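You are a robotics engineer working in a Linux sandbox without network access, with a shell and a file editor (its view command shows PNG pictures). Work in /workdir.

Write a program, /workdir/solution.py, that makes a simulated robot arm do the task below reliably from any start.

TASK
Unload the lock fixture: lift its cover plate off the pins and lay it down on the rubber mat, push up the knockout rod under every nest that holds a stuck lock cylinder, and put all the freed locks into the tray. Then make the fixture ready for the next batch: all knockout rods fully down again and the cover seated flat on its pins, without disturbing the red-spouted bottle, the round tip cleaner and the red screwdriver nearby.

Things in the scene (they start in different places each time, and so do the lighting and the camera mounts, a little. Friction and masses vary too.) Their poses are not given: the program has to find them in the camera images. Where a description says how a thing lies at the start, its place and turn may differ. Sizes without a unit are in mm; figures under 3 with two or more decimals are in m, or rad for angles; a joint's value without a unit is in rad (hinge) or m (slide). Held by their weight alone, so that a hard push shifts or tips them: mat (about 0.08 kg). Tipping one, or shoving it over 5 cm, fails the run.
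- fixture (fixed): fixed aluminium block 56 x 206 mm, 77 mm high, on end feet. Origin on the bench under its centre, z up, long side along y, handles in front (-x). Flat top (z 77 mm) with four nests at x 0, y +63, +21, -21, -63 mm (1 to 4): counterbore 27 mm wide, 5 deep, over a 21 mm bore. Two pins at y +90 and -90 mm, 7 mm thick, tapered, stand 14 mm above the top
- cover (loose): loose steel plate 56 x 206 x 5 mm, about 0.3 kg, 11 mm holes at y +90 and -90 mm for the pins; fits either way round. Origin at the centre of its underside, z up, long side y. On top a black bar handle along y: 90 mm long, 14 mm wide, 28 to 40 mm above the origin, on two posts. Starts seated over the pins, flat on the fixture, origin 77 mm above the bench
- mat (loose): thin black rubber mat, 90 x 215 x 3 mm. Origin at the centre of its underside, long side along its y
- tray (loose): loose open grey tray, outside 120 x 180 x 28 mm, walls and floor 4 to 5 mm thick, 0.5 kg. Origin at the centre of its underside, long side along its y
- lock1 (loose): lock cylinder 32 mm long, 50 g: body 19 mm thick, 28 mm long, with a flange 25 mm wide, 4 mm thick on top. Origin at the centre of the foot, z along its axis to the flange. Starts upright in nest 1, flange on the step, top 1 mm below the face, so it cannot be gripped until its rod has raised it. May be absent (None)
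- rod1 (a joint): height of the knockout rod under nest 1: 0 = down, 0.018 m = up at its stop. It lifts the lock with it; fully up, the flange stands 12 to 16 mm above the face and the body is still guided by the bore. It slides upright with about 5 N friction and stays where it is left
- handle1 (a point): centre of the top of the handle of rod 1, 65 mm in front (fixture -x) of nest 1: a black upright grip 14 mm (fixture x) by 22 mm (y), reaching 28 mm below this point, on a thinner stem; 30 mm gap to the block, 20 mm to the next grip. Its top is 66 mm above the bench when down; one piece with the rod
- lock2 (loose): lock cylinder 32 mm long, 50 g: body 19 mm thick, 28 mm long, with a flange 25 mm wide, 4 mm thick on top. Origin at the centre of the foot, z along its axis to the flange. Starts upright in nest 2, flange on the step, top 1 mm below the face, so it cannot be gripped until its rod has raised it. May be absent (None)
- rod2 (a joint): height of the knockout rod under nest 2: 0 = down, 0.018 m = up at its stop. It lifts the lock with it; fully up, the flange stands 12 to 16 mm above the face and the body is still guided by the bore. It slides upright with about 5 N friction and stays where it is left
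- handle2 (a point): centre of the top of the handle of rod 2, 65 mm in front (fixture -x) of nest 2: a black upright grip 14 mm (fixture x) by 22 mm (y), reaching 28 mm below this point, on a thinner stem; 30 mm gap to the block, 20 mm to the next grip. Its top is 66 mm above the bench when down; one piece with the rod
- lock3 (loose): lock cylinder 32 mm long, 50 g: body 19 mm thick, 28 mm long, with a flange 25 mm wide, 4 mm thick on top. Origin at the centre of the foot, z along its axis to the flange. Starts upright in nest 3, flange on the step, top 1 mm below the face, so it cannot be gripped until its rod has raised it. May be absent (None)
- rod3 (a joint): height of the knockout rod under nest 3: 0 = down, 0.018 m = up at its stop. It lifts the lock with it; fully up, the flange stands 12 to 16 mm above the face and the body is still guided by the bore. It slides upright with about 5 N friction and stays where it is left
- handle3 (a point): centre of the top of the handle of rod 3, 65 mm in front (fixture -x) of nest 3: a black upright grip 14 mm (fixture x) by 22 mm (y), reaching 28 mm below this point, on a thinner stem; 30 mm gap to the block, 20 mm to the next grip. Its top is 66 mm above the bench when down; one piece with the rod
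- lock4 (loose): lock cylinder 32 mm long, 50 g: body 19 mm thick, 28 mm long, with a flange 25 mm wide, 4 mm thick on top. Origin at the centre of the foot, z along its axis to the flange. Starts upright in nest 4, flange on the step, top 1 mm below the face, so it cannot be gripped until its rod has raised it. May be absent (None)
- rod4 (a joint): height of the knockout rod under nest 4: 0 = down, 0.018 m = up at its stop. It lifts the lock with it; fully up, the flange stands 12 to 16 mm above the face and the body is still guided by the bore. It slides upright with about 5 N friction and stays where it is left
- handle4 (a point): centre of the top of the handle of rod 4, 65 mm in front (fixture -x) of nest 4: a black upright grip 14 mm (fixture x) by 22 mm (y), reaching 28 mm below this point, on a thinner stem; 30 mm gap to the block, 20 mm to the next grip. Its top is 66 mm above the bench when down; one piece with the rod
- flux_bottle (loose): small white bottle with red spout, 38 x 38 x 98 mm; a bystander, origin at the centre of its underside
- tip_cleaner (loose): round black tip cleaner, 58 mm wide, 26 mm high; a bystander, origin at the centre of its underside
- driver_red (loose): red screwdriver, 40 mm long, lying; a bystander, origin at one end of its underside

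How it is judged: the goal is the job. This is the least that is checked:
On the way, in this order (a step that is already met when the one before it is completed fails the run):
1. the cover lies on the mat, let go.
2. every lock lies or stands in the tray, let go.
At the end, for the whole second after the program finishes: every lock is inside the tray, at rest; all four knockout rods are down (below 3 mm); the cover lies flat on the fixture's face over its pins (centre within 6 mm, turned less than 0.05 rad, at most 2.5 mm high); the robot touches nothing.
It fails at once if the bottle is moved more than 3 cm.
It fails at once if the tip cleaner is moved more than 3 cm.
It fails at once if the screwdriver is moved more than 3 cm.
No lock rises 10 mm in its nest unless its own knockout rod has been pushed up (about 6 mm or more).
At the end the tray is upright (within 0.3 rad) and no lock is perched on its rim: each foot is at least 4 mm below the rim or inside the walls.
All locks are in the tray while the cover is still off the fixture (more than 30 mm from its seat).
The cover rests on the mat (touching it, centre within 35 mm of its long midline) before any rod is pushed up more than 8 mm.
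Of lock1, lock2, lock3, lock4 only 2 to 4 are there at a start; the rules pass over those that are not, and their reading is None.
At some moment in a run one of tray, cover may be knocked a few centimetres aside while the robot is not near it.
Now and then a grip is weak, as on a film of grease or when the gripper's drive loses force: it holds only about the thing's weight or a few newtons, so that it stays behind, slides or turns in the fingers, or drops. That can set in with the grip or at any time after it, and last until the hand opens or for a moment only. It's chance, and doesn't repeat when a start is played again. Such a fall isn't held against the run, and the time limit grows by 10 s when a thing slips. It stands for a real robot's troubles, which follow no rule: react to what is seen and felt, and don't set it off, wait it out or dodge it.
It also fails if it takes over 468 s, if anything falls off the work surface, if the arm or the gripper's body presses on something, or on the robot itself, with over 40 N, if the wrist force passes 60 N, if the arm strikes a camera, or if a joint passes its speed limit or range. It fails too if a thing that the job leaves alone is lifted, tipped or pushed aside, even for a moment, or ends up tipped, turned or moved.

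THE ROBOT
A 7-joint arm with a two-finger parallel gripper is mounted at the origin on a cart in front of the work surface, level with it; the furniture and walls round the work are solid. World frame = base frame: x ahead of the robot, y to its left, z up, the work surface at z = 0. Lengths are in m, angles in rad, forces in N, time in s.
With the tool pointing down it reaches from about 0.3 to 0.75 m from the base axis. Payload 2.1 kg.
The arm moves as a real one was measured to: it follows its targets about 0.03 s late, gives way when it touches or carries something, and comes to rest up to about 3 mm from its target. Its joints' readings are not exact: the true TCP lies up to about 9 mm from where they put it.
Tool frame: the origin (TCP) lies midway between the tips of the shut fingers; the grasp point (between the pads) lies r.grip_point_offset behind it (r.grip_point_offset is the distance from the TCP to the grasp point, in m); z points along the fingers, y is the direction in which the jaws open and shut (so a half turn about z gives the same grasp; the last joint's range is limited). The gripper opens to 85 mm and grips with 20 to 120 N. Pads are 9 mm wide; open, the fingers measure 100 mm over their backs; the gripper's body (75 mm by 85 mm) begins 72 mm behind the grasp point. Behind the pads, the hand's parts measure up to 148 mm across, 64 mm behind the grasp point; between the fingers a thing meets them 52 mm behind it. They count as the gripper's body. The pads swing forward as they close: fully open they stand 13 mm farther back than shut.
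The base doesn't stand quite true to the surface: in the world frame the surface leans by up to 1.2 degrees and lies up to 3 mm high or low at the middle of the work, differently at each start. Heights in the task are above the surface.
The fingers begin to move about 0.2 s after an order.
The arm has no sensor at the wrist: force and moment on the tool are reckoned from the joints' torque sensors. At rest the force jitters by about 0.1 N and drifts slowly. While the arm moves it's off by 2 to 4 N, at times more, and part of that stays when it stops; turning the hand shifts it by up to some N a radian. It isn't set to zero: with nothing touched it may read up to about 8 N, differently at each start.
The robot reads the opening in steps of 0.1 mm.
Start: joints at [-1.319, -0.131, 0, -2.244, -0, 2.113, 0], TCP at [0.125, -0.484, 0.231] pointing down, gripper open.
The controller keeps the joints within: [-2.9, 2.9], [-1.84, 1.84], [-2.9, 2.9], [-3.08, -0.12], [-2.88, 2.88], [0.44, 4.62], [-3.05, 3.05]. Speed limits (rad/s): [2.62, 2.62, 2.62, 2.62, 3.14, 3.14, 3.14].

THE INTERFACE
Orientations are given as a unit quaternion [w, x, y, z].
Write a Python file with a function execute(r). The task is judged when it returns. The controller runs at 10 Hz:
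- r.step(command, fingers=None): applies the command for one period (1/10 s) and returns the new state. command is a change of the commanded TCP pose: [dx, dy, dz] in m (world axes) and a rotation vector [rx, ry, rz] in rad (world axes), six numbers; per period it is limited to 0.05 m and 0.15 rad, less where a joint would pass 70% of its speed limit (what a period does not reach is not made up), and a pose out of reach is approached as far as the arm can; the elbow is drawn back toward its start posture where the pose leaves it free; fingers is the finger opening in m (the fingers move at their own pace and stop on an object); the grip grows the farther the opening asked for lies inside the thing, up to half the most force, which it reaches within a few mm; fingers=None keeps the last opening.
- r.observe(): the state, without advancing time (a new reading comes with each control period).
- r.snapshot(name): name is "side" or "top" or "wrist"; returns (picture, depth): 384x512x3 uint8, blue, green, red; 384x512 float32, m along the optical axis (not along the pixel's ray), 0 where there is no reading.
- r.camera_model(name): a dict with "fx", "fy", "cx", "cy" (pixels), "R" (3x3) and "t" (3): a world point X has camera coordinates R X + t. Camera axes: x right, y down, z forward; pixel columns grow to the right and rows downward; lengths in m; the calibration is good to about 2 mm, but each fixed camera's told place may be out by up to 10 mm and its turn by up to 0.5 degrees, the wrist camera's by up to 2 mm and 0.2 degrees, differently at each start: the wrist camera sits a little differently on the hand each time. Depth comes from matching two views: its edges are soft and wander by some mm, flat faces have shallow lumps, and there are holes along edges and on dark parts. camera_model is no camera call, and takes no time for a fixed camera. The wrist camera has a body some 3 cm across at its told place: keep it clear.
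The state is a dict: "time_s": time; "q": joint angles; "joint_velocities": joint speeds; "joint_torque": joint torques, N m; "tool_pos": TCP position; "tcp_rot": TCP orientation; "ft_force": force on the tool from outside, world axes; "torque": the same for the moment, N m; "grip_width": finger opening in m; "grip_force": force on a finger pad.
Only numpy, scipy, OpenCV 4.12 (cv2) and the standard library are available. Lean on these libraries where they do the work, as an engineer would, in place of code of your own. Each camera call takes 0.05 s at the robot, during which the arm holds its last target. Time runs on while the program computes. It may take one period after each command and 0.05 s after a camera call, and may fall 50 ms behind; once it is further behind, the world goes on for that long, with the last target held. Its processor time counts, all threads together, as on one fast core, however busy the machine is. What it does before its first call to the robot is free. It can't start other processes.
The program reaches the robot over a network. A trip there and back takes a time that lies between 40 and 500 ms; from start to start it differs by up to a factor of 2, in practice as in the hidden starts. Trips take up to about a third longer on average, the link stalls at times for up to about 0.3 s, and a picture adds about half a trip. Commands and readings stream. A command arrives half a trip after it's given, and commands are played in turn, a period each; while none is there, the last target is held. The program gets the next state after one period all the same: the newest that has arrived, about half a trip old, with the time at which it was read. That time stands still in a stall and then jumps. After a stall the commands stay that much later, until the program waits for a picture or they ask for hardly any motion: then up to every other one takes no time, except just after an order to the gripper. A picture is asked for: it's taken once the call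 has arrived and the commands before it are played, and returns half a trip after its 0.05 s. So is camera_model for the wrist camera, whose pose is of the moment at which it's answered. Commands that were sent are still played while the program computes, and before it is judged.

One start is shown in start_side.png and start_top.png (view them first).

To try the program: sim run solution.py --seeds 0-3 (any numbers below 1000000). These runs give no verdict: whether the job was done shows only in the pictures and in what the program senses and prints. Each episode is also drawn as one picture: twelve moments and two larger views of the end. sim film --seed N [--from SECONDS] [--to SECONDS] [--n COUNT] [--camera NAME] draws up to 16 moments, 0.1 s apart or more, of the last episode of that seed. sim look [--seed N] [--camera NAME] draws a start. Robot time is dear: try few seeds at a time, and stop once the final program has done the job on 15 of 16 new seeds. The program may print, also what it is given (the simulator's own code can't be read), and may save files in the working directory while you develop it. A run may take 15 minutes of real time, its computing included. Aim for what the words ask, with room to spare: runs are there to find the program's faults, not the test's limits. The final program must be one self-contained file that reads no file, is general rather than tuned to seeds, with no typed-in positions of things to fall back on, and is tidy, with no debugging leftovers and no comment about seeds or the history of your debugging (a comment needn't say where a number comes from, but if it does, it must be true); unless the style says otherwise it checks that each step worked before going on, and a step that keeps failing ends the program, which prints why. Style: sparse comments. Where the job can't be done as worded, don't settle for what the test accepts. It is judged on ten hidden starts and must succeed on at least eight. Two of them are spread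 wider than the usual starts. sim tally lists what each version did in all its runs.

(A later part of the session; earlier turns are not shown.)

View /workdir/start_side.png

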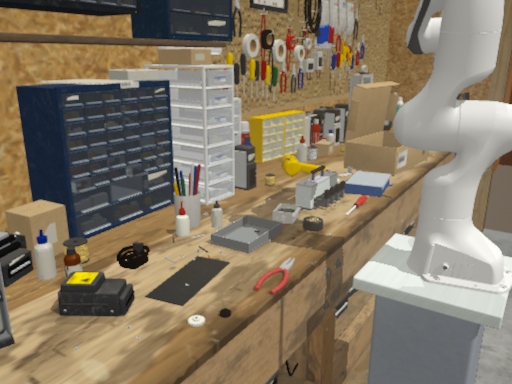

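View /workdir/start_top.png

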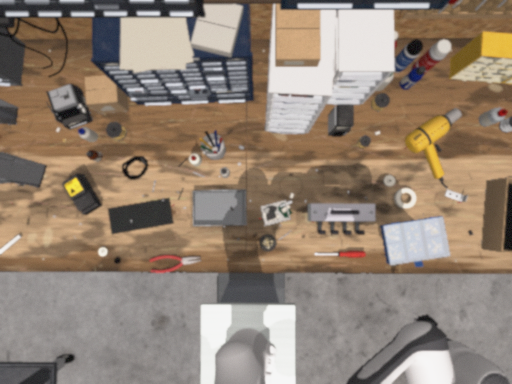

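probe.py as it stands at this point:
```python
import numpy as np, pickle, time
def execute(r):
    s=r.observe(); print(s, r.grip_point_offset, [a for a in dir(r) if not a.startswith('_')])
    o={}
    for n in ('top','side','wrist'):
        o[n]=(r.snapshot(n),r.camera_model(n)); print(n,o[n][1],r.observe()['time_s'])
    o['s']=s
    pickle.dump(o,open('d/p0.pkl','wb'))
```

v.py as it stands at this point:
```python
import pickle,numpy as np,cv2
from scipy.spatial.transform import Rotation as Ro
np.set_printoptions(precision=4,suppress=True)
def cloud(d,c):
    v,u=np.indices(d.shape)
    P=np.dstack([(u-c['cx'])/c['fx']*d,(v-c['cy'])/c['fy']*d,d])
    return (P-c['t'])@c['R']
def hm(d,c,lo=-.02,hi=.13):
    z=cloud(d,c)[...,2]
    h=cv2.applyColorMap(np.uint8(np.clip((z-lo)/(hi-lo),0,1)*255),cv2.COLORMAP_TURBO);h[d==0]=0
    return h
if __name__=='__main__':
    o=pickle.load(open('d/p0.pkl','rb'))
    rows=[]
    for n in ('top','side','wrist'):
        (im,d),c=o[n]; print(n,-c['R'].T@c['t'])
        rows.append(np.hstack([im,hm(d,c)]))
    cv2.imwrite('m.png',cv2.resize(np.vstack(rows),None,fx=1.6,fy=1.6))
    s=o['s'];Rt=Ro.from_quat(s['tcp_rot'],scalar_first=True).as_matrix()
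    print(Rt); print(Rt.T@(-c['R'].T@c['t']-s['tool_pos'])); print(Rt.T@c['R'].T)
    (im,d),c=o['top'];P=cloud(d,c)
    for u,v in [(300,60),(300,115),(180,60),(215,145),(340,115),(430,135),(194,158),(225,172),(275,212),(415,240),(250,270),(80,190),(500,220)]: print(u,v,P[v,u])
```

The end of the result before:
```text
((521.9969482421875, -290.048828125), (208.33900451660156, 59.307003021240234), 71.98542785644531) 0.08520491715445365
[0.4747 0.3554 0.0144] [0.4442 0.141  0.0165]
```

```bash
cd /workdir; cat base0.py > probe.py; cat >> probe.py <<'E'
def execute(r):
    a=Arm(r); th=np.radians(-18); R=down(th-np.pi/2); c=np.array([.522,-.290,0])
    ex=np.array([np.cos(th),np.sin(th),0]); ey=np.array([-np.sin(th),np.cos(th),0]); Z=np.array([0,0,1.])
    a.move(c+.25*Z,R); a.rep('above'); a.snap('a0')
    a.move(c+.16*Z); a.rep(); a.snap('a1')
    a.move(c+.16*Z-.04*ey-.03*ex); a.rep(); a.snap('a2')
    a.move(c+.16*Z)
    for k in range(6):
        a.move(a.p+.001*ex); a.rep('creep')
    a.move(c+.16*Z)
    a.grip(.04); a.rep(); a.snap('a3')
    a.grip(0); a.rep(); a.snap('a4')
    a.move(c+.128*Z); a.rep('press'); f0=a.s['ft_force'][2]
    for k in range(14):
        a.move(a.p-.002*Z); a.rep(str(a.p[2].round(3)))
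        if a.s['ft_force'][2]-f0>18: break
    a.snap('a5')
    a.move(c+.2*Z)
    a.move([.4747,.3,.2]); a.rep(); a.snap('a6')
    a.move([.444,.14,.2]); a.rep(); a.snap('a7'); a.snap('a8','top')
    pickle.dump(a.log,open('d/log.pkl','wb'))
E
sim run probe.py --seeds 0; cat > mont.py <<'E'
from v import *
import sys
T=[]
for n in sys.argv[1:]:
    (im,d),c,s=pickle.load(open(f'd/{n}.pkl','rb'))[:3]
    T.append(np.hstack([im,hm(d,c)]))
if len(T)%2: T.append(T[0]*0)
cv2.imwrite('m.png',np.vstack([np.hstack(T[i:i+2]) for i in range(0,len(T),2)]))
E
python3 mont.py a0 a1 a2 a3 a4 a5 a6 a7
```

View /workdir/m.png

```text
seed 0: ran (43.56 s)
  peaks (forces smoothed over 0.04 s; joint_speed as a share of its limit): {'wrist_N': 22.31, 'joint_speed': 0.25}
  printed:
    above 3.21 err [ 0.1862 -1.2593 -0.3587] [-0.18 -0.12  0.05] F [ 4.1  0.3 -3.7] 0.085442 0.0
     5.93 err [ 0.7758 -1.2202  0.303 ] [-0.14 -0.11  0.12] F [ 3.9  0.6 -3.3] 0.085442 0.0
     8.48 err [ 0.2618 -0.9941  0.1138] [-0.16  0.15  0.05] F [ 3.5  0.6 -2.4] 0.085442 0.0
    creep 11.16 err [ 0.0191 -0.8755  0.1752] [-0.09 -0.2  -0.06] F [ 2.9  0.8 -2.9] 0.085442 0.0
    creep 11.85 err [ 0.1634 -0.8388  0.0669] [-0.17 -0.14  0.  ] F [ 3.   0.7 -3.2] 0.085442 0.0
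    creep 12.48 err [ 0.0152 -1.0565  0.1037] [-0.26 -0.1   0.02] F [ 3.1  1.1 -3. ] 0.085442 0.0
    creep 13.15 err [-0.0319 -1.1766  0.0819] [-0.3  -0.08  0.01] F [ 3.5  1.  -3. ] 0.085442 0.0
    creep 13.78 err [-0.0368 -1.1762  0.0891] [-0.31 -0.07 -0.02] F [ 3.4  0.7 -3.1] 0.085442 0.0
    creep 14.43 err [-0.0256 -1.1572  0.0829] [-0.3  -0.07 -0.02] F [ 3.3  0.6 -3.2] 0.085442 0.0
     16.28 err [-0.1939 -1.1182  0.6113] [-0.19  0.13 -0.02] F [ 3.   0.4 -3.2] 0.039984 0.0
     19.36 err [-0.2067 -1.1143  0.577 ] [-0.19  0.13 -0.02] F [ 3.   0.2 -3.3] 0.0 0.0
    press 21.82 err [ 0.6004 -1.4419  0.2242] [-0.24 -0.02 -0.01] F [ 4.2  1.4 -3.5] 0.0 0.0
    0.126 22.62 err [-0.2978 -1.0336  0.5713] [-0.18  0.13 -0.01] F [ 4.1  1.7 -3.5] 0.0 0.0
    0.124 23.37 err [-0.1807 -1.0863  0.4207] [-0.18  0.13 -0.02] F [ 3.8  1.8 -3.3] 0.0 0.0
    0.122 24.3 err [-0.1809 -1.0617  0.4677] [-0.18  0.13 -0.02] F [ 4.   1.5 -3.8] 0.0 0.0
    0.12 25.05 err [-0.1264 -1.0764  1.2437] [-0.19  0.11 -0.01] F [ 3.4  1.6 -1.9] -0.0 1.0
    0.118 25.81 err [-0.1524 -1.0542  3.138 ] [-0.18  0.11 -0.01] F [2.8 2.  0.7] -0.0 2.1
    0.116 26.58 err [-0.1694 -1.0391  5.023 ] [-0.19  0.1  -0.01] F [1.6 2.4 4.2] 0.0 4.0
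    0.114 27.38 err [ 0.0796 -1.1878  6.9235] [-0.22  0.04 -0.01] F [1.5 2.7 7.5] 0.0 5.6
    0.112 28.15 err [ 0.0577 -1.1798  8.8134] [-0.23  0.04 -0.01] F [ 0.8  2.9 11. ] 0.0 7.5
    0.11 28.93 err [ 0.5028 -1.4392 10.6979] [-0.28 -0.05 -0.01] F [ 0.8  3.4 14.3] 0.0 9.1
    0.108 29.68 err [ 0.489  -1.4291 12.5985] [-0.28 -0.05 -0.01] F [-0.1  3.8 18.1] 0.0 10.9
     36.46 err [ 0.4184 -1.3116  0.0356] [ 0.03 -0.15  0.07] F [ 3.7  0.4 -2.1] 0.0 0.0
     39.55 err [ 0.3209 -1.1608  0.5166] [-0.15  0.05 -0.05] F [ 3.4  1.4 -3.2] 0.0 0.0
seed 0 drawn, picture: /workdir/pics/film_2_0.png
1 run
```

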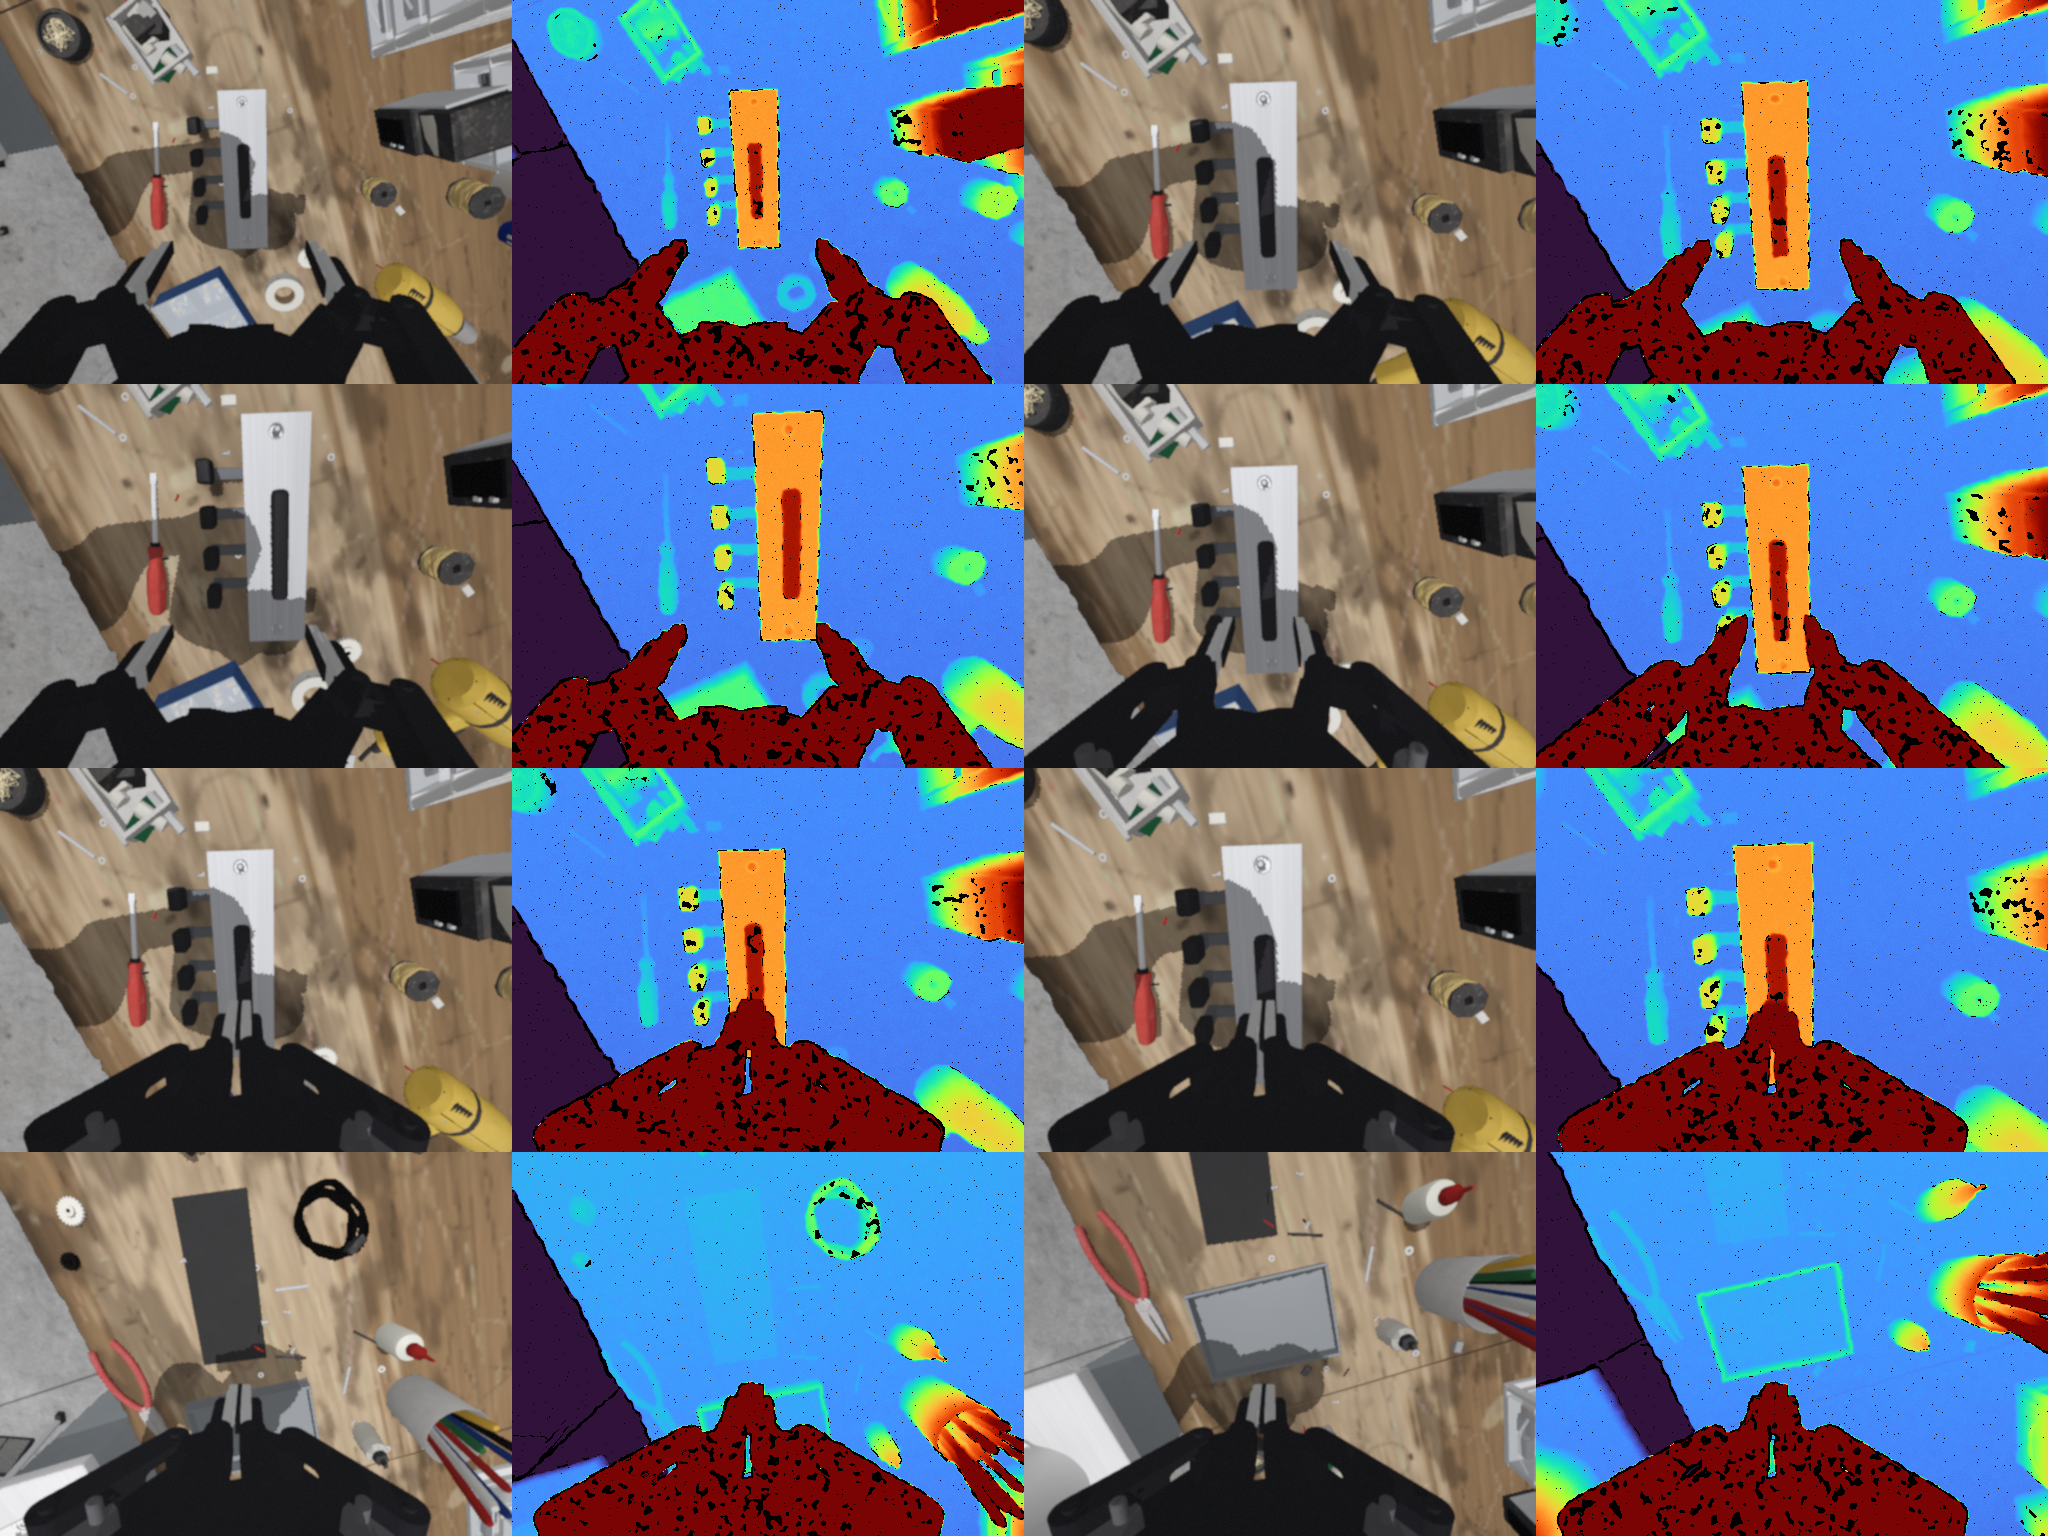

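```bash
cd /workdir; cat > t.py <<'E'
from v import *
th=np.radians(-18);ex=np.array([np.cos(th),np.sin(th),0]); ey=np.array([-np.sin(th),np.cos(th),0]);c0=np.array([.522,-.290,0])
def plane(P,t=(.01,.004,.002,.0015)):
    A=np.c_[P[:,:2]-c0[:2],np.ones(len(P))];w=np.array([0,0,np.median(P[:,2])])
    for k in t:
        m=abs(A@w-P[:,2])<k; w=np.linalg.lstsq(A[m],P[m,2],rcond=None)[0]
    return w,np.std((A@w-P[:,2])[m])
T=[];U=[]
for n in 'a0 a1 a2 a3 a5'.split():
    (im,d),c,s=pickle.load(open(f'd/{n}.pkl','rb'))
    Rt=Ro.from_quat(s['tcp_rot'],scalar_first=True).as_matrix()
    print(n,'cam',Rt.T@(-c['R'].T@c['t']-s['tool_pos']),(Rt.T@c['R'].T)[:,2])
    P=cloud(d,c);Q=P[d>0]
    wb,e=plane(Q[abs(Q[:,2])<.02]);print(' bench',wb*1e3,e)
    m=(abs((Q-c0)@ex)<.025)&(abs((Q-c0)@ey)<.1)&(abs(Q[:,2]-.085)<.01)
    w,e=plane(Q[m]);print(' cover',w*1e3,e)
    m=(abs((Q-c0)@ex)<.008)&(abs((Q-c0)@ey)<.04)&(abs(Q[:,2]-.12)<.005); print(' bar',np.median(Q[m][:,2]))
    gx,gy=np.meshgrid(np.arange(-.09,.05,.0004),np.arange(.12,-.12,-.0004))
    X=c0+gx[...,None]*ex+gy[...,None]*ey; X[...,2]=(X[...,:2]-c0[:2])@w[:2]+w[2]
    C=X@c['R'].T+c['t'];u=(C[...,0]/C[...,2]*c['fx']+c['cx']).astype('f4');v=(C[...,1]/C[...,2]*c['fy']+c['cy']).astype('f4')
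    T.append(cv2.remap(im,u,v,cv2.INTER_CUBIC));U.append(cv2.remap(hm(d,c,.06,.11),u,v,cv2.INTER_NEAREST))
cv2.imwrite('m.png',np.vstack([np.hstack(T),np.hstack(U)]))
E
python3 t.py
```

View /workdir/m.png

```text
a0 cam [-0.0833 -0.0073 -0.172 ] [0.2912 0.0002 0.9567]
 bench [3.2211 8.7573 4.7848] 0.000706392698458457
 cover [ 6.6689  8.3573 86.8577] 0.0006882549279002669
 bar 0.12160738512472369
a1 cam [-0.0833 -0.0073 -0.172 ] [0.2912 0.0002 0.9567]
 bench [3.6513 9.298  4.859 ] 0.0006676307514316484
 cover [ 4.2849  8.9221 86.9953] 0.000628768654470017
 bar 0.12168551736859003
a2 cam [-0.0833 -0.0072 -0.1719] [0.2912 0.0002 0.9567]
 bench [3.3867 8.7179 4.7698] 0.000669994053919391
 cover [ 3.3237  8.2468 86.9048] 0.0006445726074146377
 bar 0.12151986487125031
a3 cam [-0.0833 -0.0072 -0.1719] [0.2912 0.0002 0.9567]
 bench [3.8612 9.6929 4.8043] 0.0006702608319514875
 cover [ 4.2247  9.555  86.9523] 0.000630133306214132
 bar 0.12158197664579465
a5 cam [-0.0833 -0.0072 -0.1719] [0.2912 0.0002 0.9567]
 bench [ 3.0625 10.4818  4.3539] 0.0006484139221525498
 cover [ 4.4737  9.4444 86.4987] 0.0006143490225146329
 bar 0.1214246665247133
```

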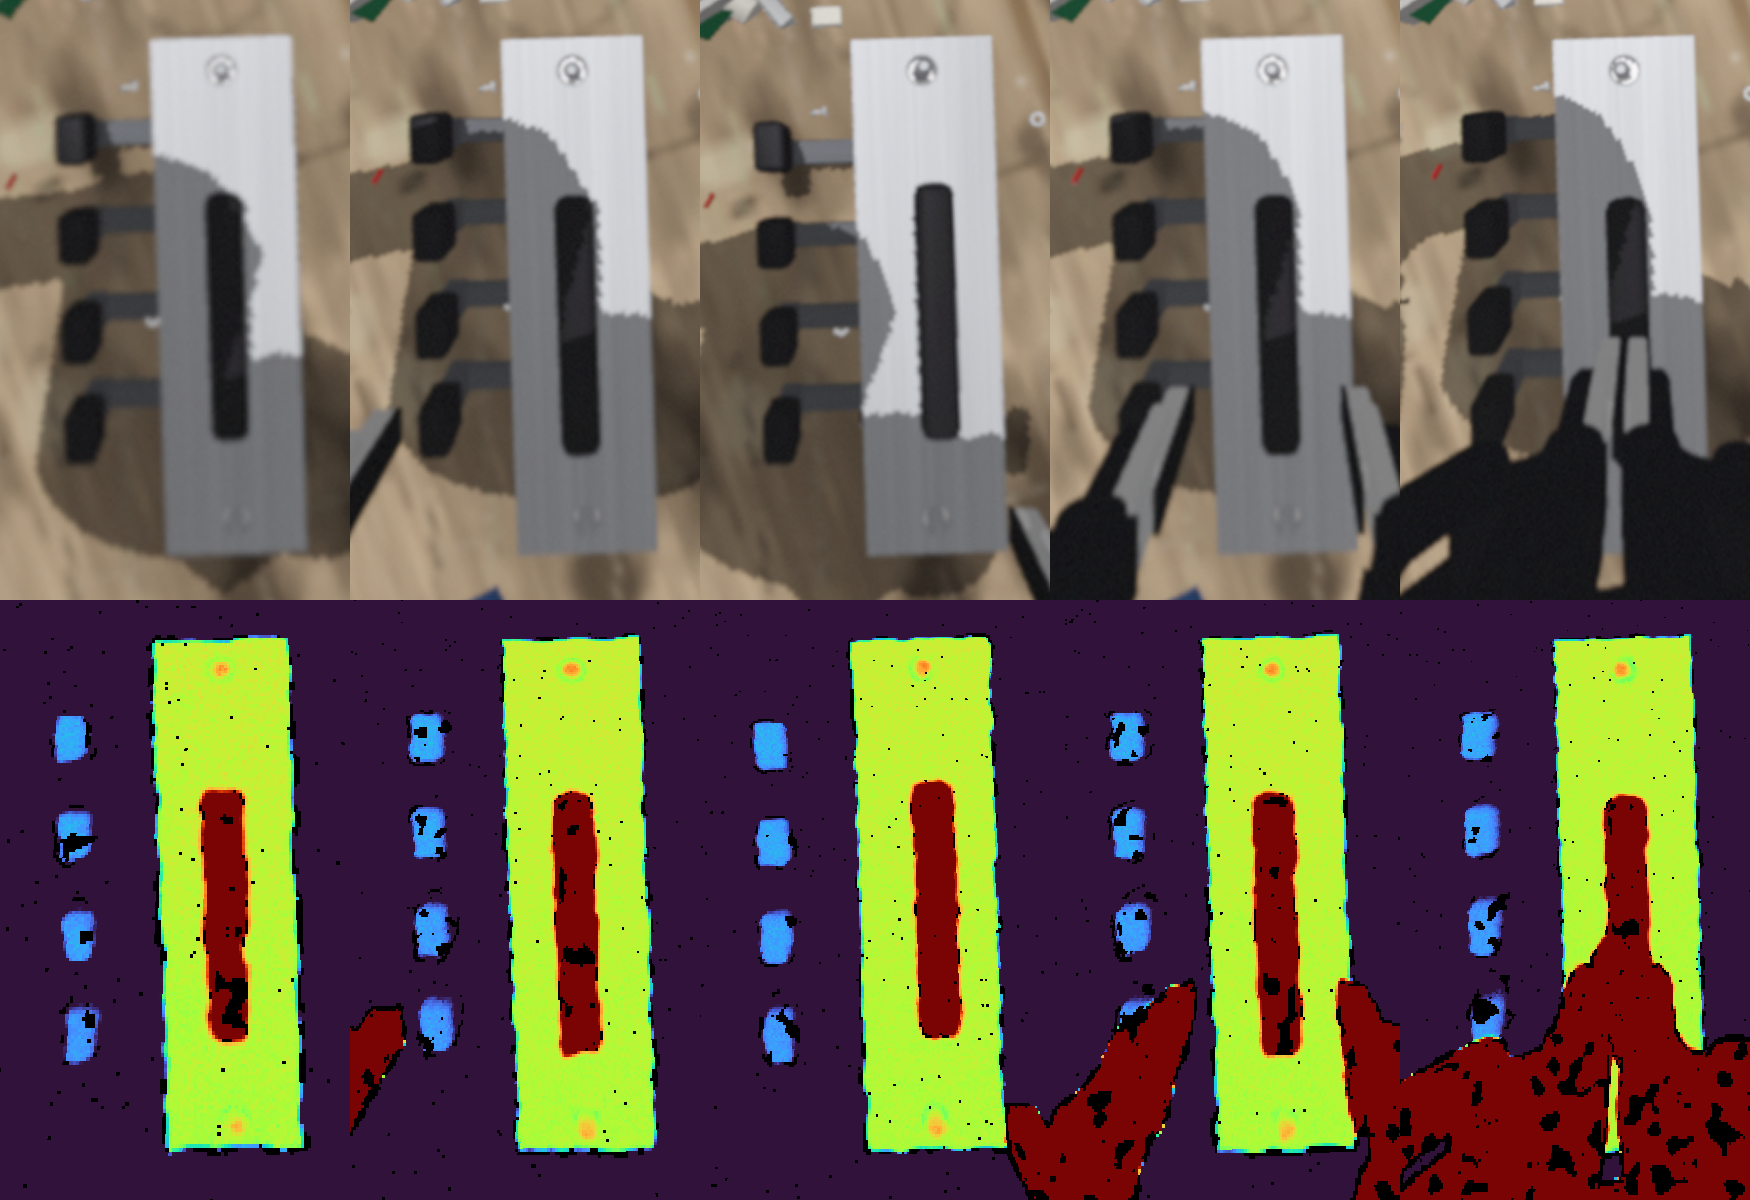

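```bash
cd /workdir; cat > core.py <<'E'
"""Unload the lock fixture into the tray, then lower its rods and put its cover back."""
import cv2
import numpy as np
from scipy.optimize import least_squares
from scipy.spatial.transform import Rotation

cv2.setNumThreads(1)

UP = np.array([0.0, 0.0, 1.0])

PLATE = (0.028, 0.103)  # half sizes, here and below
MAT = (0.045, 0.1075)
TRAY = (0.060, 0.090)
FACE_Z = 0.077
COVER_T = 0.005
MAT_T = 0.003
BAR_TOP = 0.035  # above the plate's upper face
NEST_Y = (0.063, 0.021, -0.021, -0.063)
HANDLE_X = -0.065
HANDLE_Z = 0.066 - FACE_Z
ROD_TRAVEL = 0.018
LOCK_LENGTH = 0.032
TRAY_FLOOR = 0.005
TRAY_RIM = 0.028

STIFFNESS = 1750.0  # of the arm, N/m
FORCE_LIMIT = 28.0
TWIST_LIMIT = 2.75


class Failure(Exception):
    """A step did not work and cannot be put right."""


class Blocked(Exception):
    """A motion met an unexpected force."""


# ---------------------------------------------------------------- geometry

def unit(v):
    return np.asarray(v, float) / np.linalg.norm(v)


def wrap(angle):
    return (angle + np.pi) % (2 * np.pi) - np.pi


def rotation(rotvec):
    return Rotation.from_rotvec(rotvec).as_matrix()


def rotvec(R):
    return Rotation.from_matrix(R).as_rotvec()


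def swing(normal):
    """Rotation vector of the shortest turn from UP to normal."""
    axis = np.cross(UP, normal)
    return axis / np.sinc(np.arccos(np.clip(normal[2], -1, 1)) / np.pi)


FLIP = np.diag([1.0, -1.0, -1.0])


class Pose:
    def __init__(self, p, R):
        self.p, self.R = np.array(p, float), np.array(R, float)

    @staticmethod
    def on_plane(p, normal, yaw=0.0):
        return Pose(p, rotation(swing(normal)) @ rotation(UP * yaw))

    @property
    def normal(self):
        return self.R[:, 2]

    @property
    def tilt(self):
        return np.arccos(min(1.0, abs(self.R[2, 2])))

    def world(self, points):
        return np.asarray(points) @ self.R.T + self.p

    def local(self, points):
        return (np.asarray(points) - self.p) @ self.R

    def moved(self, x=0.0, y=0.0, z=0.0, turn=0.0):
        return Pose(self.world([x, y, z]), self.R @ rotation(UP * turn))

    def shifted(self, offset):
        return Pose(self.p + offset, self.R)

    def inverse(self):
        return Pose(-self.p @ self.R, self.R.T)

    def __matmul__(self, other):
        return Pose(self.world(other.p), self.R @ other.R)


def hand_on(frame):
    """Tool pose that points down the frame's z axis, jaws along the frame's x axis."""
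    return Pose(frame.p, frame.R @ rotation(-UP * np.pi / 2) @ FLIP)


def tilt_and_yaw(tool):
    """Split a tool pose; the yaw is unwrapped to the range of the last joint."""
    tilt = swing(-tool.normal)
    level = rotation(-tilt) @ tool.R
    bearing = np.arctan2(tool.p[1], tool.p[0])
    return tilt, bearing + wrap(np.arctan2(level[1, 0], level[0, 0]) - bearing)


def twist(tool):
    return tilt_and_yaw(tool)[1] - np.arctan2(tool.p[1], tool.p[0])


def inside(xy, half, margin=0.0):
    return (abs(xy[..., 0]) < half[0] + margin) & (abs(xy[..., 1]) < half[1] + margin)


def grid(half, res):
    nx, ny = (int(round(h / res)) for h in half)
    x, y = np.meshgrid(np.arange(-nx, nx + 1) * res, np.arange(-ny, ny + 1) * res, indexing="ij")
    return np.dstack([x, y, np.zeros_like(x)])


def fit_plane(points, frame, bands):
    """Move a frame onto the plane of the points near it, in ever narrower bands."""
    for band in bands:
        q = frame.local(points)
        q = q[abs(q[:, 2]) < band]
        if len(q) < 30:
            return None
        a, b, c = np.linalg.lstsq(np.c_[q[:, :2], np.ones(len(q))], q[:, 2], rcond=None)[0]
        frame = frame @ Pose.on_plane([0, 0, c], unit([-a, -b, 1]))
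    return frame


def match(frame, res, layers, half, turns):
    """Best place of a pattern in maps centred on frame; layers are (map, weight function) pairs."""
    xy = grid([np.hypot(*half)] * 2, res)
    best = (-np.inf, None)
    for turn in turns:
        turned = xy @ rotation(UP * turn)
        score = sum(cv2.filter2D(np.float32(image), -1, np.float32(weights(turned)),
                                 borderType=cv2.BORDER_CONSTANT) for image, weights in layers)
        i, j = np.unravel_index(score.argmax(), score.shape)
        if score[i, j] > best[0]:
            offset = (np.array([i, j]) - np.array(score.shape) // 2) * res
            best = (float(score[i, j]), frame.moved(*offset, turn=turn))
    return best


def mean_over(mask):
    return mask / max(mask.sum(), 1)


def patch(half, border):
    """Weights for the mean inside a rectangle less the mean in a border round it."""
    def weights(xy):
        core = inside(xy, half)
        return mean_over(core) - mean_over(inside(xy, half, border) & ~core)
    return weights


def half_turn(degrees):
    return np.radians(np.arange(-90, 90, degrees))


# ---------------------------------------------------------------- perception

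class View:
    """A picture with a world point for each pixel: NaN where unread or on the robot's hand."""

    def __init__(self, image, depth, camera, tool=None):
        self.image, self.camera = image, camera
        self.eye = -camera["t"] @ camera["R"]
        v, u = np.indices(depth.shape)
        rays = np.dstack([(u - camera["cx"]) / camera["fx"], (v - camera["cy"]) / camera["fy"],
                          np.ones(depth.shape)])
        self.points = np.float32((rays * depth[..., None]) @ camera["R"] + self.eye)
        self.points[depth <= 0] = np.nan
        self.hand = np.zeros(depth.shape, bool)
        if tool is not None:
            q = tool.local(self.points)
            hand = np.uint8(inside(q, (0.045, 0.080)) & (q[..., 2] < 0.001))
            hand = cv2.morphologyEx(hand, cv2.MORPH_CLOSE, np.ones((11, 11), np.uint8))
            self.hand = cv2.dilate(hand, np.ones((9, 9), np.uint8)) > 0
            self.points[self.hand] = np.nan
        self.valid = np.isfinite(self.points[..., 2])
        self.hsv = cv2.cvtColor(cv2.GaussianBlur(image, (0, 0), 0.7), cv2.COLOR_BGR2HSV)
        self.cloud = self.points[self.valid]

    def sample(self, layer, points, smooth=False):
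        """Values of a per-pixel layer where a 2-D array of world points appears; NaN off the picture."""
        cam = self.camera
        q = points @ cam["R"].T + cam["t"]
        u = np.float32(q[..., 0] / q[..., 2] * cam["fx"] + cam["cx"])
        v = np.float32(q[..., 1] / q[..., 2] * cam["fy"] + cam["cy"])
        return cv2.remap(np.float32(layer), u, v, cv2.INTER_CUBIC if smooth else cv2.INTER_NEAREST,
                         borderMode=cv2.BORDER_CONSTANT, borderValue=(np.nan,) * 4)

    def rectify(self, frame, half, res):
        """Height above the frame's plane, saturation and brightness, on a grid in that plane."""
        cells = frame.world(grid(half, res))
        hsv = self.sample(self.hsv, cells)
        return frame.local(self.sample(self.points, cells))[..., 2], hsv[..., 1], hsv[..., 2]

    def bench(self, centre, radius):
        """Frame on the bench's surface under centre."""
        p = self.cloud[::5]
        p = p[(np.hypot(*(p[:, :2] - centre[:2]).T) < radius) & (abs(p[:, 2]) < 0.05)]
        frame = None
        if len(p) > 200:
            start = Pose([centre[0], centre[1], np.percentile(p[:, 2], 35)], np.eye(3))
            frame = fit_plane(p, start, (0.015, 0.008, 0.005, 0.003, 0.002))
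        if frame is None:
            raise Failure("the bench is not in the picture")
        return frame


GREY = 60  # most saturation of bare metal and grey plastic
WORK_CENTRE = np.array([0.5, 0.0, 0.0])  # the middle of the arm's reach
WORK_HALF = (0.30, 0.76)


def survey(view):
    """Rough poses of fixture, mat and tray from the overhead camera."""
    res, turns = 0.004, half_turn(4)
    bench = view.bench(WORK_CENTRE, 0.6)

    level = bench.moved(z=FACE_Z + COVER_T)
    height, sat, _ = view.rectify(level, WORK_HALF, res)
    block = (height > -0.02) & (height < 0.05)
    layers = [(block * (0.5 + 0.5 * (sat < GREY)), patch(PLATE, 0.016))]
    found = {"fixture": match(level, res, layers, (0.045, 0.12), turns)}

    height, sat, value = view.rectify(bench, WORK_HALF, res)
    flat = ~(abs(height) > 0.014)
    dark = np.nan_to_num(np.clip((0.8 - value / np.nanmedian(value[flat])) / 0.35, 0, 1))
    found["mat"] = match(bench, res, [(dark * flat, patch(MAT, 0.012))], (0.06, 0.12), turns)

    grey = (sat < GREY) & (height > -0.014) & (height < 0.024) & (dark < 0.8)
    found["tray"] = match(bench, res, [(grey, patch(TRAY, 0.012))], (0.075, 0.105), turns)

    for name, (score, _) in found.items():
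        if score < 0.35:
            raise Failure(f"the overhead camera does not show the {name}")
    return {name: pose for name, (_, pose) in found.items()}


def fit_outline(view, frame, half, reach):
    """Shift and turn a rectangle in its plane onto the colour edges of its silhouette."""
    spots, normals = [], []
    eye = frame.local(view.eye)
    for axis in (0, 1):
        along = np.arange(0.004 - half[1 - axis], half[1 - axis] - 0.003, 0.002)
        for side in (-1, 1):
            if side * eye[axis] < half[axis] + 0.01:
                edge = np.zeros((len(along), 3))
                edge[:, axis], edge[:, 1 - axis] = side * half[axis], along
                spots.append(edge)
                normals.append(np.tile(side * np.eye(3)[axis], (len(along), 1)))
    spots, normals = np.vstack(spots), np.vstack(normals)
    steps = np.arange(-reach, reach + 1e-6, 0.0002)
    probes = frame.world(spots[:, None] + steps[:, None] * normals[:, None])
    colours = view.sample(cv2.GaussianBlur(np.float32(view.image), (0, 0), 0.6), probes, smooth=True)
    change = np.linalg.norm(colours[:, 4:] - colours[:, :-4], axis=2)
    behind = view.sample(view.points, frame.world(spots - 0.006 * normals)[:, None])[:, 0]
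    good = (view.sample(view.hand, probes) == 0).all(1) & np.isfinite(change).all(1)
    good &= (abs(frame.local(behind)[:, 2]) < 0.004) & (np.nan_to_num(change).max(1) > 6)
    if (good & (normals[:, 0] != 0)).sum() < 15 or (good & (normals[:, 1] != 0)).sum() < 5:
        return None
    offsets = steps[2:-2][change[good].argmax(1)]
    spots, normals = spots[good], normals[good]
    A = np.c_[normals[:, :2], np.cross(spots, normals)[:, 2]]
    x, y, turn = least_squares(lambda s: A @ s - offsets, np.zeros(3), lambda s: A,
                               loss="soft_l1", f_scale=0.0002).x
    return frame.moved(x, y, turn=turn)


def fit_plate(view, frame):
    """Refine the pose of a 56 x 206 mm face: plane from the depth, outline from the colours."""
    for reach in (0.005, 0.003, 0.002):
        face = view.cloud[inside(frame.local(view.cloud), PLATE, -0.004)]
        frame = fit_plane(face, frame, (0.004, 0.002))
        frame = frame and fit_outline(view, frame, PLATE, reach)
        if frame is None:
            return None
    return frame


def match_plate(view, plane, half):
    """Score and pose of the best 56 x 206 mm face in a plane."""
    def weights(xy):
        core = inside(xy, PLATE)
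        return (core - 1.0 * (inside(xy, PLATE, 0.01) & ~core)) / core.sum()

    def void(xy):
        return -mean_over(inside(xy, PLATE))

    for res, turns in ((0.004, half_turn(5)), (0.0015, np.radians(np.arange(-4, 4.1, 1)))):
        height, _, _ = view.rectify(plane, half, res)
        layers = [(abs(height) < 0.0025, weights), (height < -0.004, void)]
        score, plane = match(plane, res, layers, (0.04, 0.115), turns)
        half = (0.06, 0.135)
    return score, plane


def flat_faces(points, count):
    """Frames on the largest planes in a point cloud (RANSAC)."""
    rng = np.random.default_rng(0)
    points = points[::max(1, len(points) // 4000)].astype(float)
    for _ in range(count):
        if len(points) < 100:
            return
        a, b, c = points[rng.integers(len(points), size=(3, 400))]
        normals = np.cross(b - a, c - a) + 1e-12
        normals *= (np.sign(normals[:, 2]) / np.linalg.norm(normals, axis=1))[:, None]
        near = abs(points @ normals.T - (a * normals).sum(1)) < 0.0015
        k = (near.sum(0) * (normals[:, 2] > 0.4)).argmax()
        plane = Pose.on_plane(points[near[:, k]].mean(0), normals[k])
        plane = fit_plane(points, plane, (0.002, 0.002))
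        if plane is None:
            return
        yield plane
        points = points[abs(plane.local(points)[:, 2]) > 0.003]


def find_cover(view, near, radius=0.16):
    """Pose of the cover's upper face, told from other flat things by its bar; None if not seen."""
    metal = view.valid & (view.hsv[..., 1] < GREY) & (view.hsv[..., 2] > 55)
    points = view.points[metal]
    for plane in flat_faces(points[np.linalg.norm(points - near, axis=1) < radius], 5):
        score, pose = match_plate(view, plane, (0.2, 0.2))
        q = pose.local(view.cloud)
        bar = inside(q, (0.008, 0.045)) & (abs(q[:, 2] - BAR_TOP) < 0.004)
        if score > 0.25 and bar.sum() > 60:
            pose = fit_plate(view, pose)
            if pose is not None:
                return pose
    return None


def find_tray(view, near):
    """Pose of the tray on the bench, from its rim and floor; None if not seen."""
    def rim(xy):
        wall = inside(xy, TRAY, 0.001) & ~inside(xy, TRAY, -0.006)
        return mean_over(wall) - mean_over(inside(xy, TRAY, -0.012))

    frame, half = view.bench(near, 0.3).moved(z=TRAY_RIM - 0.003), (0.22, 0.22)
    for res, turns in ((0.003, half_turn(3)), (0.002, np.radians(np.arange(-3, 3.1, 1)))):
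        height, _, _ = view.rectify(frame, half, res)
        score, frame = match(frame, res, [(abs(height) < 0.012, rim)], (0.065, 0.095), turns)
        half = (0.08, 0.11)
    return frame.moved(z=0.003 - TRAY_RIM) if score > 0.3 else None


def find_mat(view, near):
    """Pose of the mat's upper face; None if not seen."""
    frame, half = view.bench(near, 0.3).moved(z=MAT_T), (0.17, 0.17)
    for res, turns in ((0.004, half_turn(4)), (0.002, np.radians(np.arange(-3, 3.1, 1)))):
        height, sat, value = view.rectify(frame, half, res)
        flat = ~(abs(height) > 0.008)
        if res > 0.003:
            bright = np.nanpercentile(value[flat], 75)
        dark = flat & (value < 0.6 * bright) & (sat < 90)
        score, frame = match(frame, res, [(dark, patch(MAT, 0.01))], (0.056, 0.12), turns)
        half = (0.08, 0.14)
    return frame if score > 0.4 else None


# ---------------------------------------------------------------- motion

class Arm:
    def __init__(self, robot):
        self.robot = robot
        self.state = robot.observe()
        self.target = self.tool
        self.bias = np.zeros(3)

    @property
    def tool(self):
        return Pose(self.state["tool_pos"], Rotation.from_quat(np.roll(self.state["tcp_rot"], -1)).as_matrix())

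    @property
    def force(self):
        return np.array(self.state["ft_force"])

    @property
    def width(self):
        return self.state["grip_width"]

    def wait(self, periods, fingers=None):
        for _ in range(periods):
            self.state = self.robot.step(np.zeros(6), fingers)

    def settle(self):
        self.wait(2)
        self.robot.camera_model("wrist")  # answered only once all commands have been played
        self.state = self.robot.observe()

    def move(self, goal, speed=0.3, guard=True, fingers=None):
        """Straight, smooth motion; the hand turns the way round that its last joint allows."""
        goal = goal.shifted(self.bias)
        start, rest = self.target, self.force
        (tilt0, yaw0), (tilt1, yaw1) = tilt_and_yaw(start), tilt_and_yaw(goal)
        length = np.linalg.norm(goal.p - start.p)
        angle = abs(yaw1 - yaw0) + abs(twist(goal) - twist(start)) / 2 + np.linalg.norm(tilt1 - tilt0)
        seconds = np.pi / 2 * max(length / speed, angle / 1.4, np.sqrt(2 * length), 0.1)
        phases = np.linspace(0, np.pi, int(np.ceil(10 * seconds)) + 1)[1:]
        for s in (1 - np.cos(phases)) / 2:
            R = rotation(tilt0 + s * (tilt1 - tilt0)) @ rotation(UP * (yaw0 + s * (yaw1 - yaw0))) @ FLIP
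            pose = Pose(start.p + s * (goal.p - start.p), R)
            command = np.r_[pose.p - self.target.p, rotvec(pose.R @ self.target.R.T)]
            self.state, self.target = self.robot.step(command, fingers), pose
            if guard and np.linalg.norm(self.force - rest) > FORCE_LIMIT:
                self.move(start.shifted(-self.bias), 0.1, guard=False)
                raise Blocked

    def align(self, goal, **options):
        """Move in free space, then take out the arm's resting error."""
        self.move(goal, **options)
        for _ in range(3):
            self.settle()
            error = goal.p - self.tool.p
            if np.linalg.norm(error) < 0.0007:
                return
            if np.linalg.norm(error) > 0.03:
                raise Failure(f"the arm cannot reach {goal.p.round(3)}")
            self.bias += error
            self.move(goal)
        self.settle()

    def fingers(self, opening):
        """Order an opening and wait until the fingers have stopped."""
        self.wait(3, opening)
        self.settle()
        for _ in range(12):
            before, then = self.width, self.state["time_s"]
            self.wait(2)
            if self.state["time_s"] > then + 0.05 and abs(self.width - before) < 0.0003:
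                break
        return self.width

    def look(self, camera="wrist"):
        self.wait(3)
        image, depth = self.robot.snapshot(camera)
        model = self.robot.camera_model(camera)
        self.state = self.robot.observe()
        return View(image, depth, model, self.tool if camera == "wrist" else None)
E
cat > dbg.py <<'E'

import pickle as _pk, os as _os
np.set_printoptions(precision=4,suppress=True,linewidth=150)
_tag=[None,0]
_look=Arm.look
def _l(self,camera='wrist'):
    self.wait(3)
    image, depth = self.robot.snapshot(camera)
    model = self.robot.camera_model(camera)
    self.state = self.robot.observe()
    if _tag[0] is None:
        _tag[0]='%04x'%(int(abs(self.robot.camera_model('top')['t'][0])*1e9)%65536); print('TAG',_tag[0])
    _pk.dump(((image,depth),model,self.state),open('d/%s_%02d.pkl'%tuple(_tag),'wb'))
    print('  [look %d %s t=%.1f]'%(_tag[1],camera,self.state['time_s'])); _tag[1]+=1
    return View(image, depth, model, self.tool if camera == "wrist" else None)
Arm.look=_l
Pose.__repr__=lambda s:'<%s yaw %.2f n %s>'%((s.p*1e3).round(1),np.degrees(np.arctan2(s.R[1,0],s.R[0,0])),np.degrees(s.R[:2,2]).round(2))
E
cat > off.py <<'E'
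import pickle,time,sys,os
exec(open('solution.py' if os.path.exists('solution.py') else 'core.py').read())
np.set_printoptions(precision=4,suppress=True,linewidth=150)
Pose.__repr__=lambda s:'<%s yaw %.2f n %s>'%((s.p*1e3).round(1),np.degrees(np.arctan2(s.R[1,0],s.R[0,0])),np.degrees(s.R[:2,2]).round(2))
def load(n):
    (im,d),c,s=pickle.load(open(f'd/{n}.pkl','rb'))
    T=Pose(s['tool_pos'],Rotation.from_quat(np.roll(s['tcp_rot'],-1)).as_matrix())
    v=View(im,d,c,T if c['fx']<350 else None); v.T=T; return v
E
cat > t.py <<'E'
from off import *
(im,d),c=pickle.load(open('d/p0.pkl','rb'))['top']
t=time.time();S=survey(View(im,d,c));print(S,time.time()-t)
for n in 'a0 a1 a2 a3 a4 a5'.split():
    t=time.time();print(find_cover(load(n),S['fixture'].p),time.time()-t)
t=time.time();print(find_mat(load('a6'),S['mat'].p),find_tray(load('a7'),S['tray'].p),time.time()-t)
E
python3 t.py
```

```text
{'fixture': <[ 524.2 -289.    85.9] yaw -18.00 n [ 0.12 -0.69]>, 'mat': <[476.  356.   11.7] yaw -10.00 n [ 0.12 -0.69]>, 'tray': <[448.  144.    9.3] yaw 82.00 n [ 0.12 -0.69]>} 3.1647450923919678
<[ 523.8 -288.3   86.9] yaw -16.15 n [-0.33 -0.47]> 1.0430834293365479
<[ 524.3 -288.4   87. ] yaw -16.14 n [-0.23 -0.49]> 0.8649196624755859
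<[ 524.1 -288.6   86.9] yaw -16.20 n [-0.17 -0.46]> 0.8798325061798096
<[ 524.2 -288.3   87. ] yaw -16.26 n [-0.2  -0.55]> 0.906074047088623
<[ 524.5 -288.1   87. ] yaw -16.03 n [-0.17 -0.52]> 0.8199470043182373
None 3.8611061573028564
<[466.  360.3  15.1] yaw -10.00 n [-0.1  -0.92]> <[442.2 149.    8.9] yaw 85.00 n [-0.16 -0.83]> 1.1150953769683838
```

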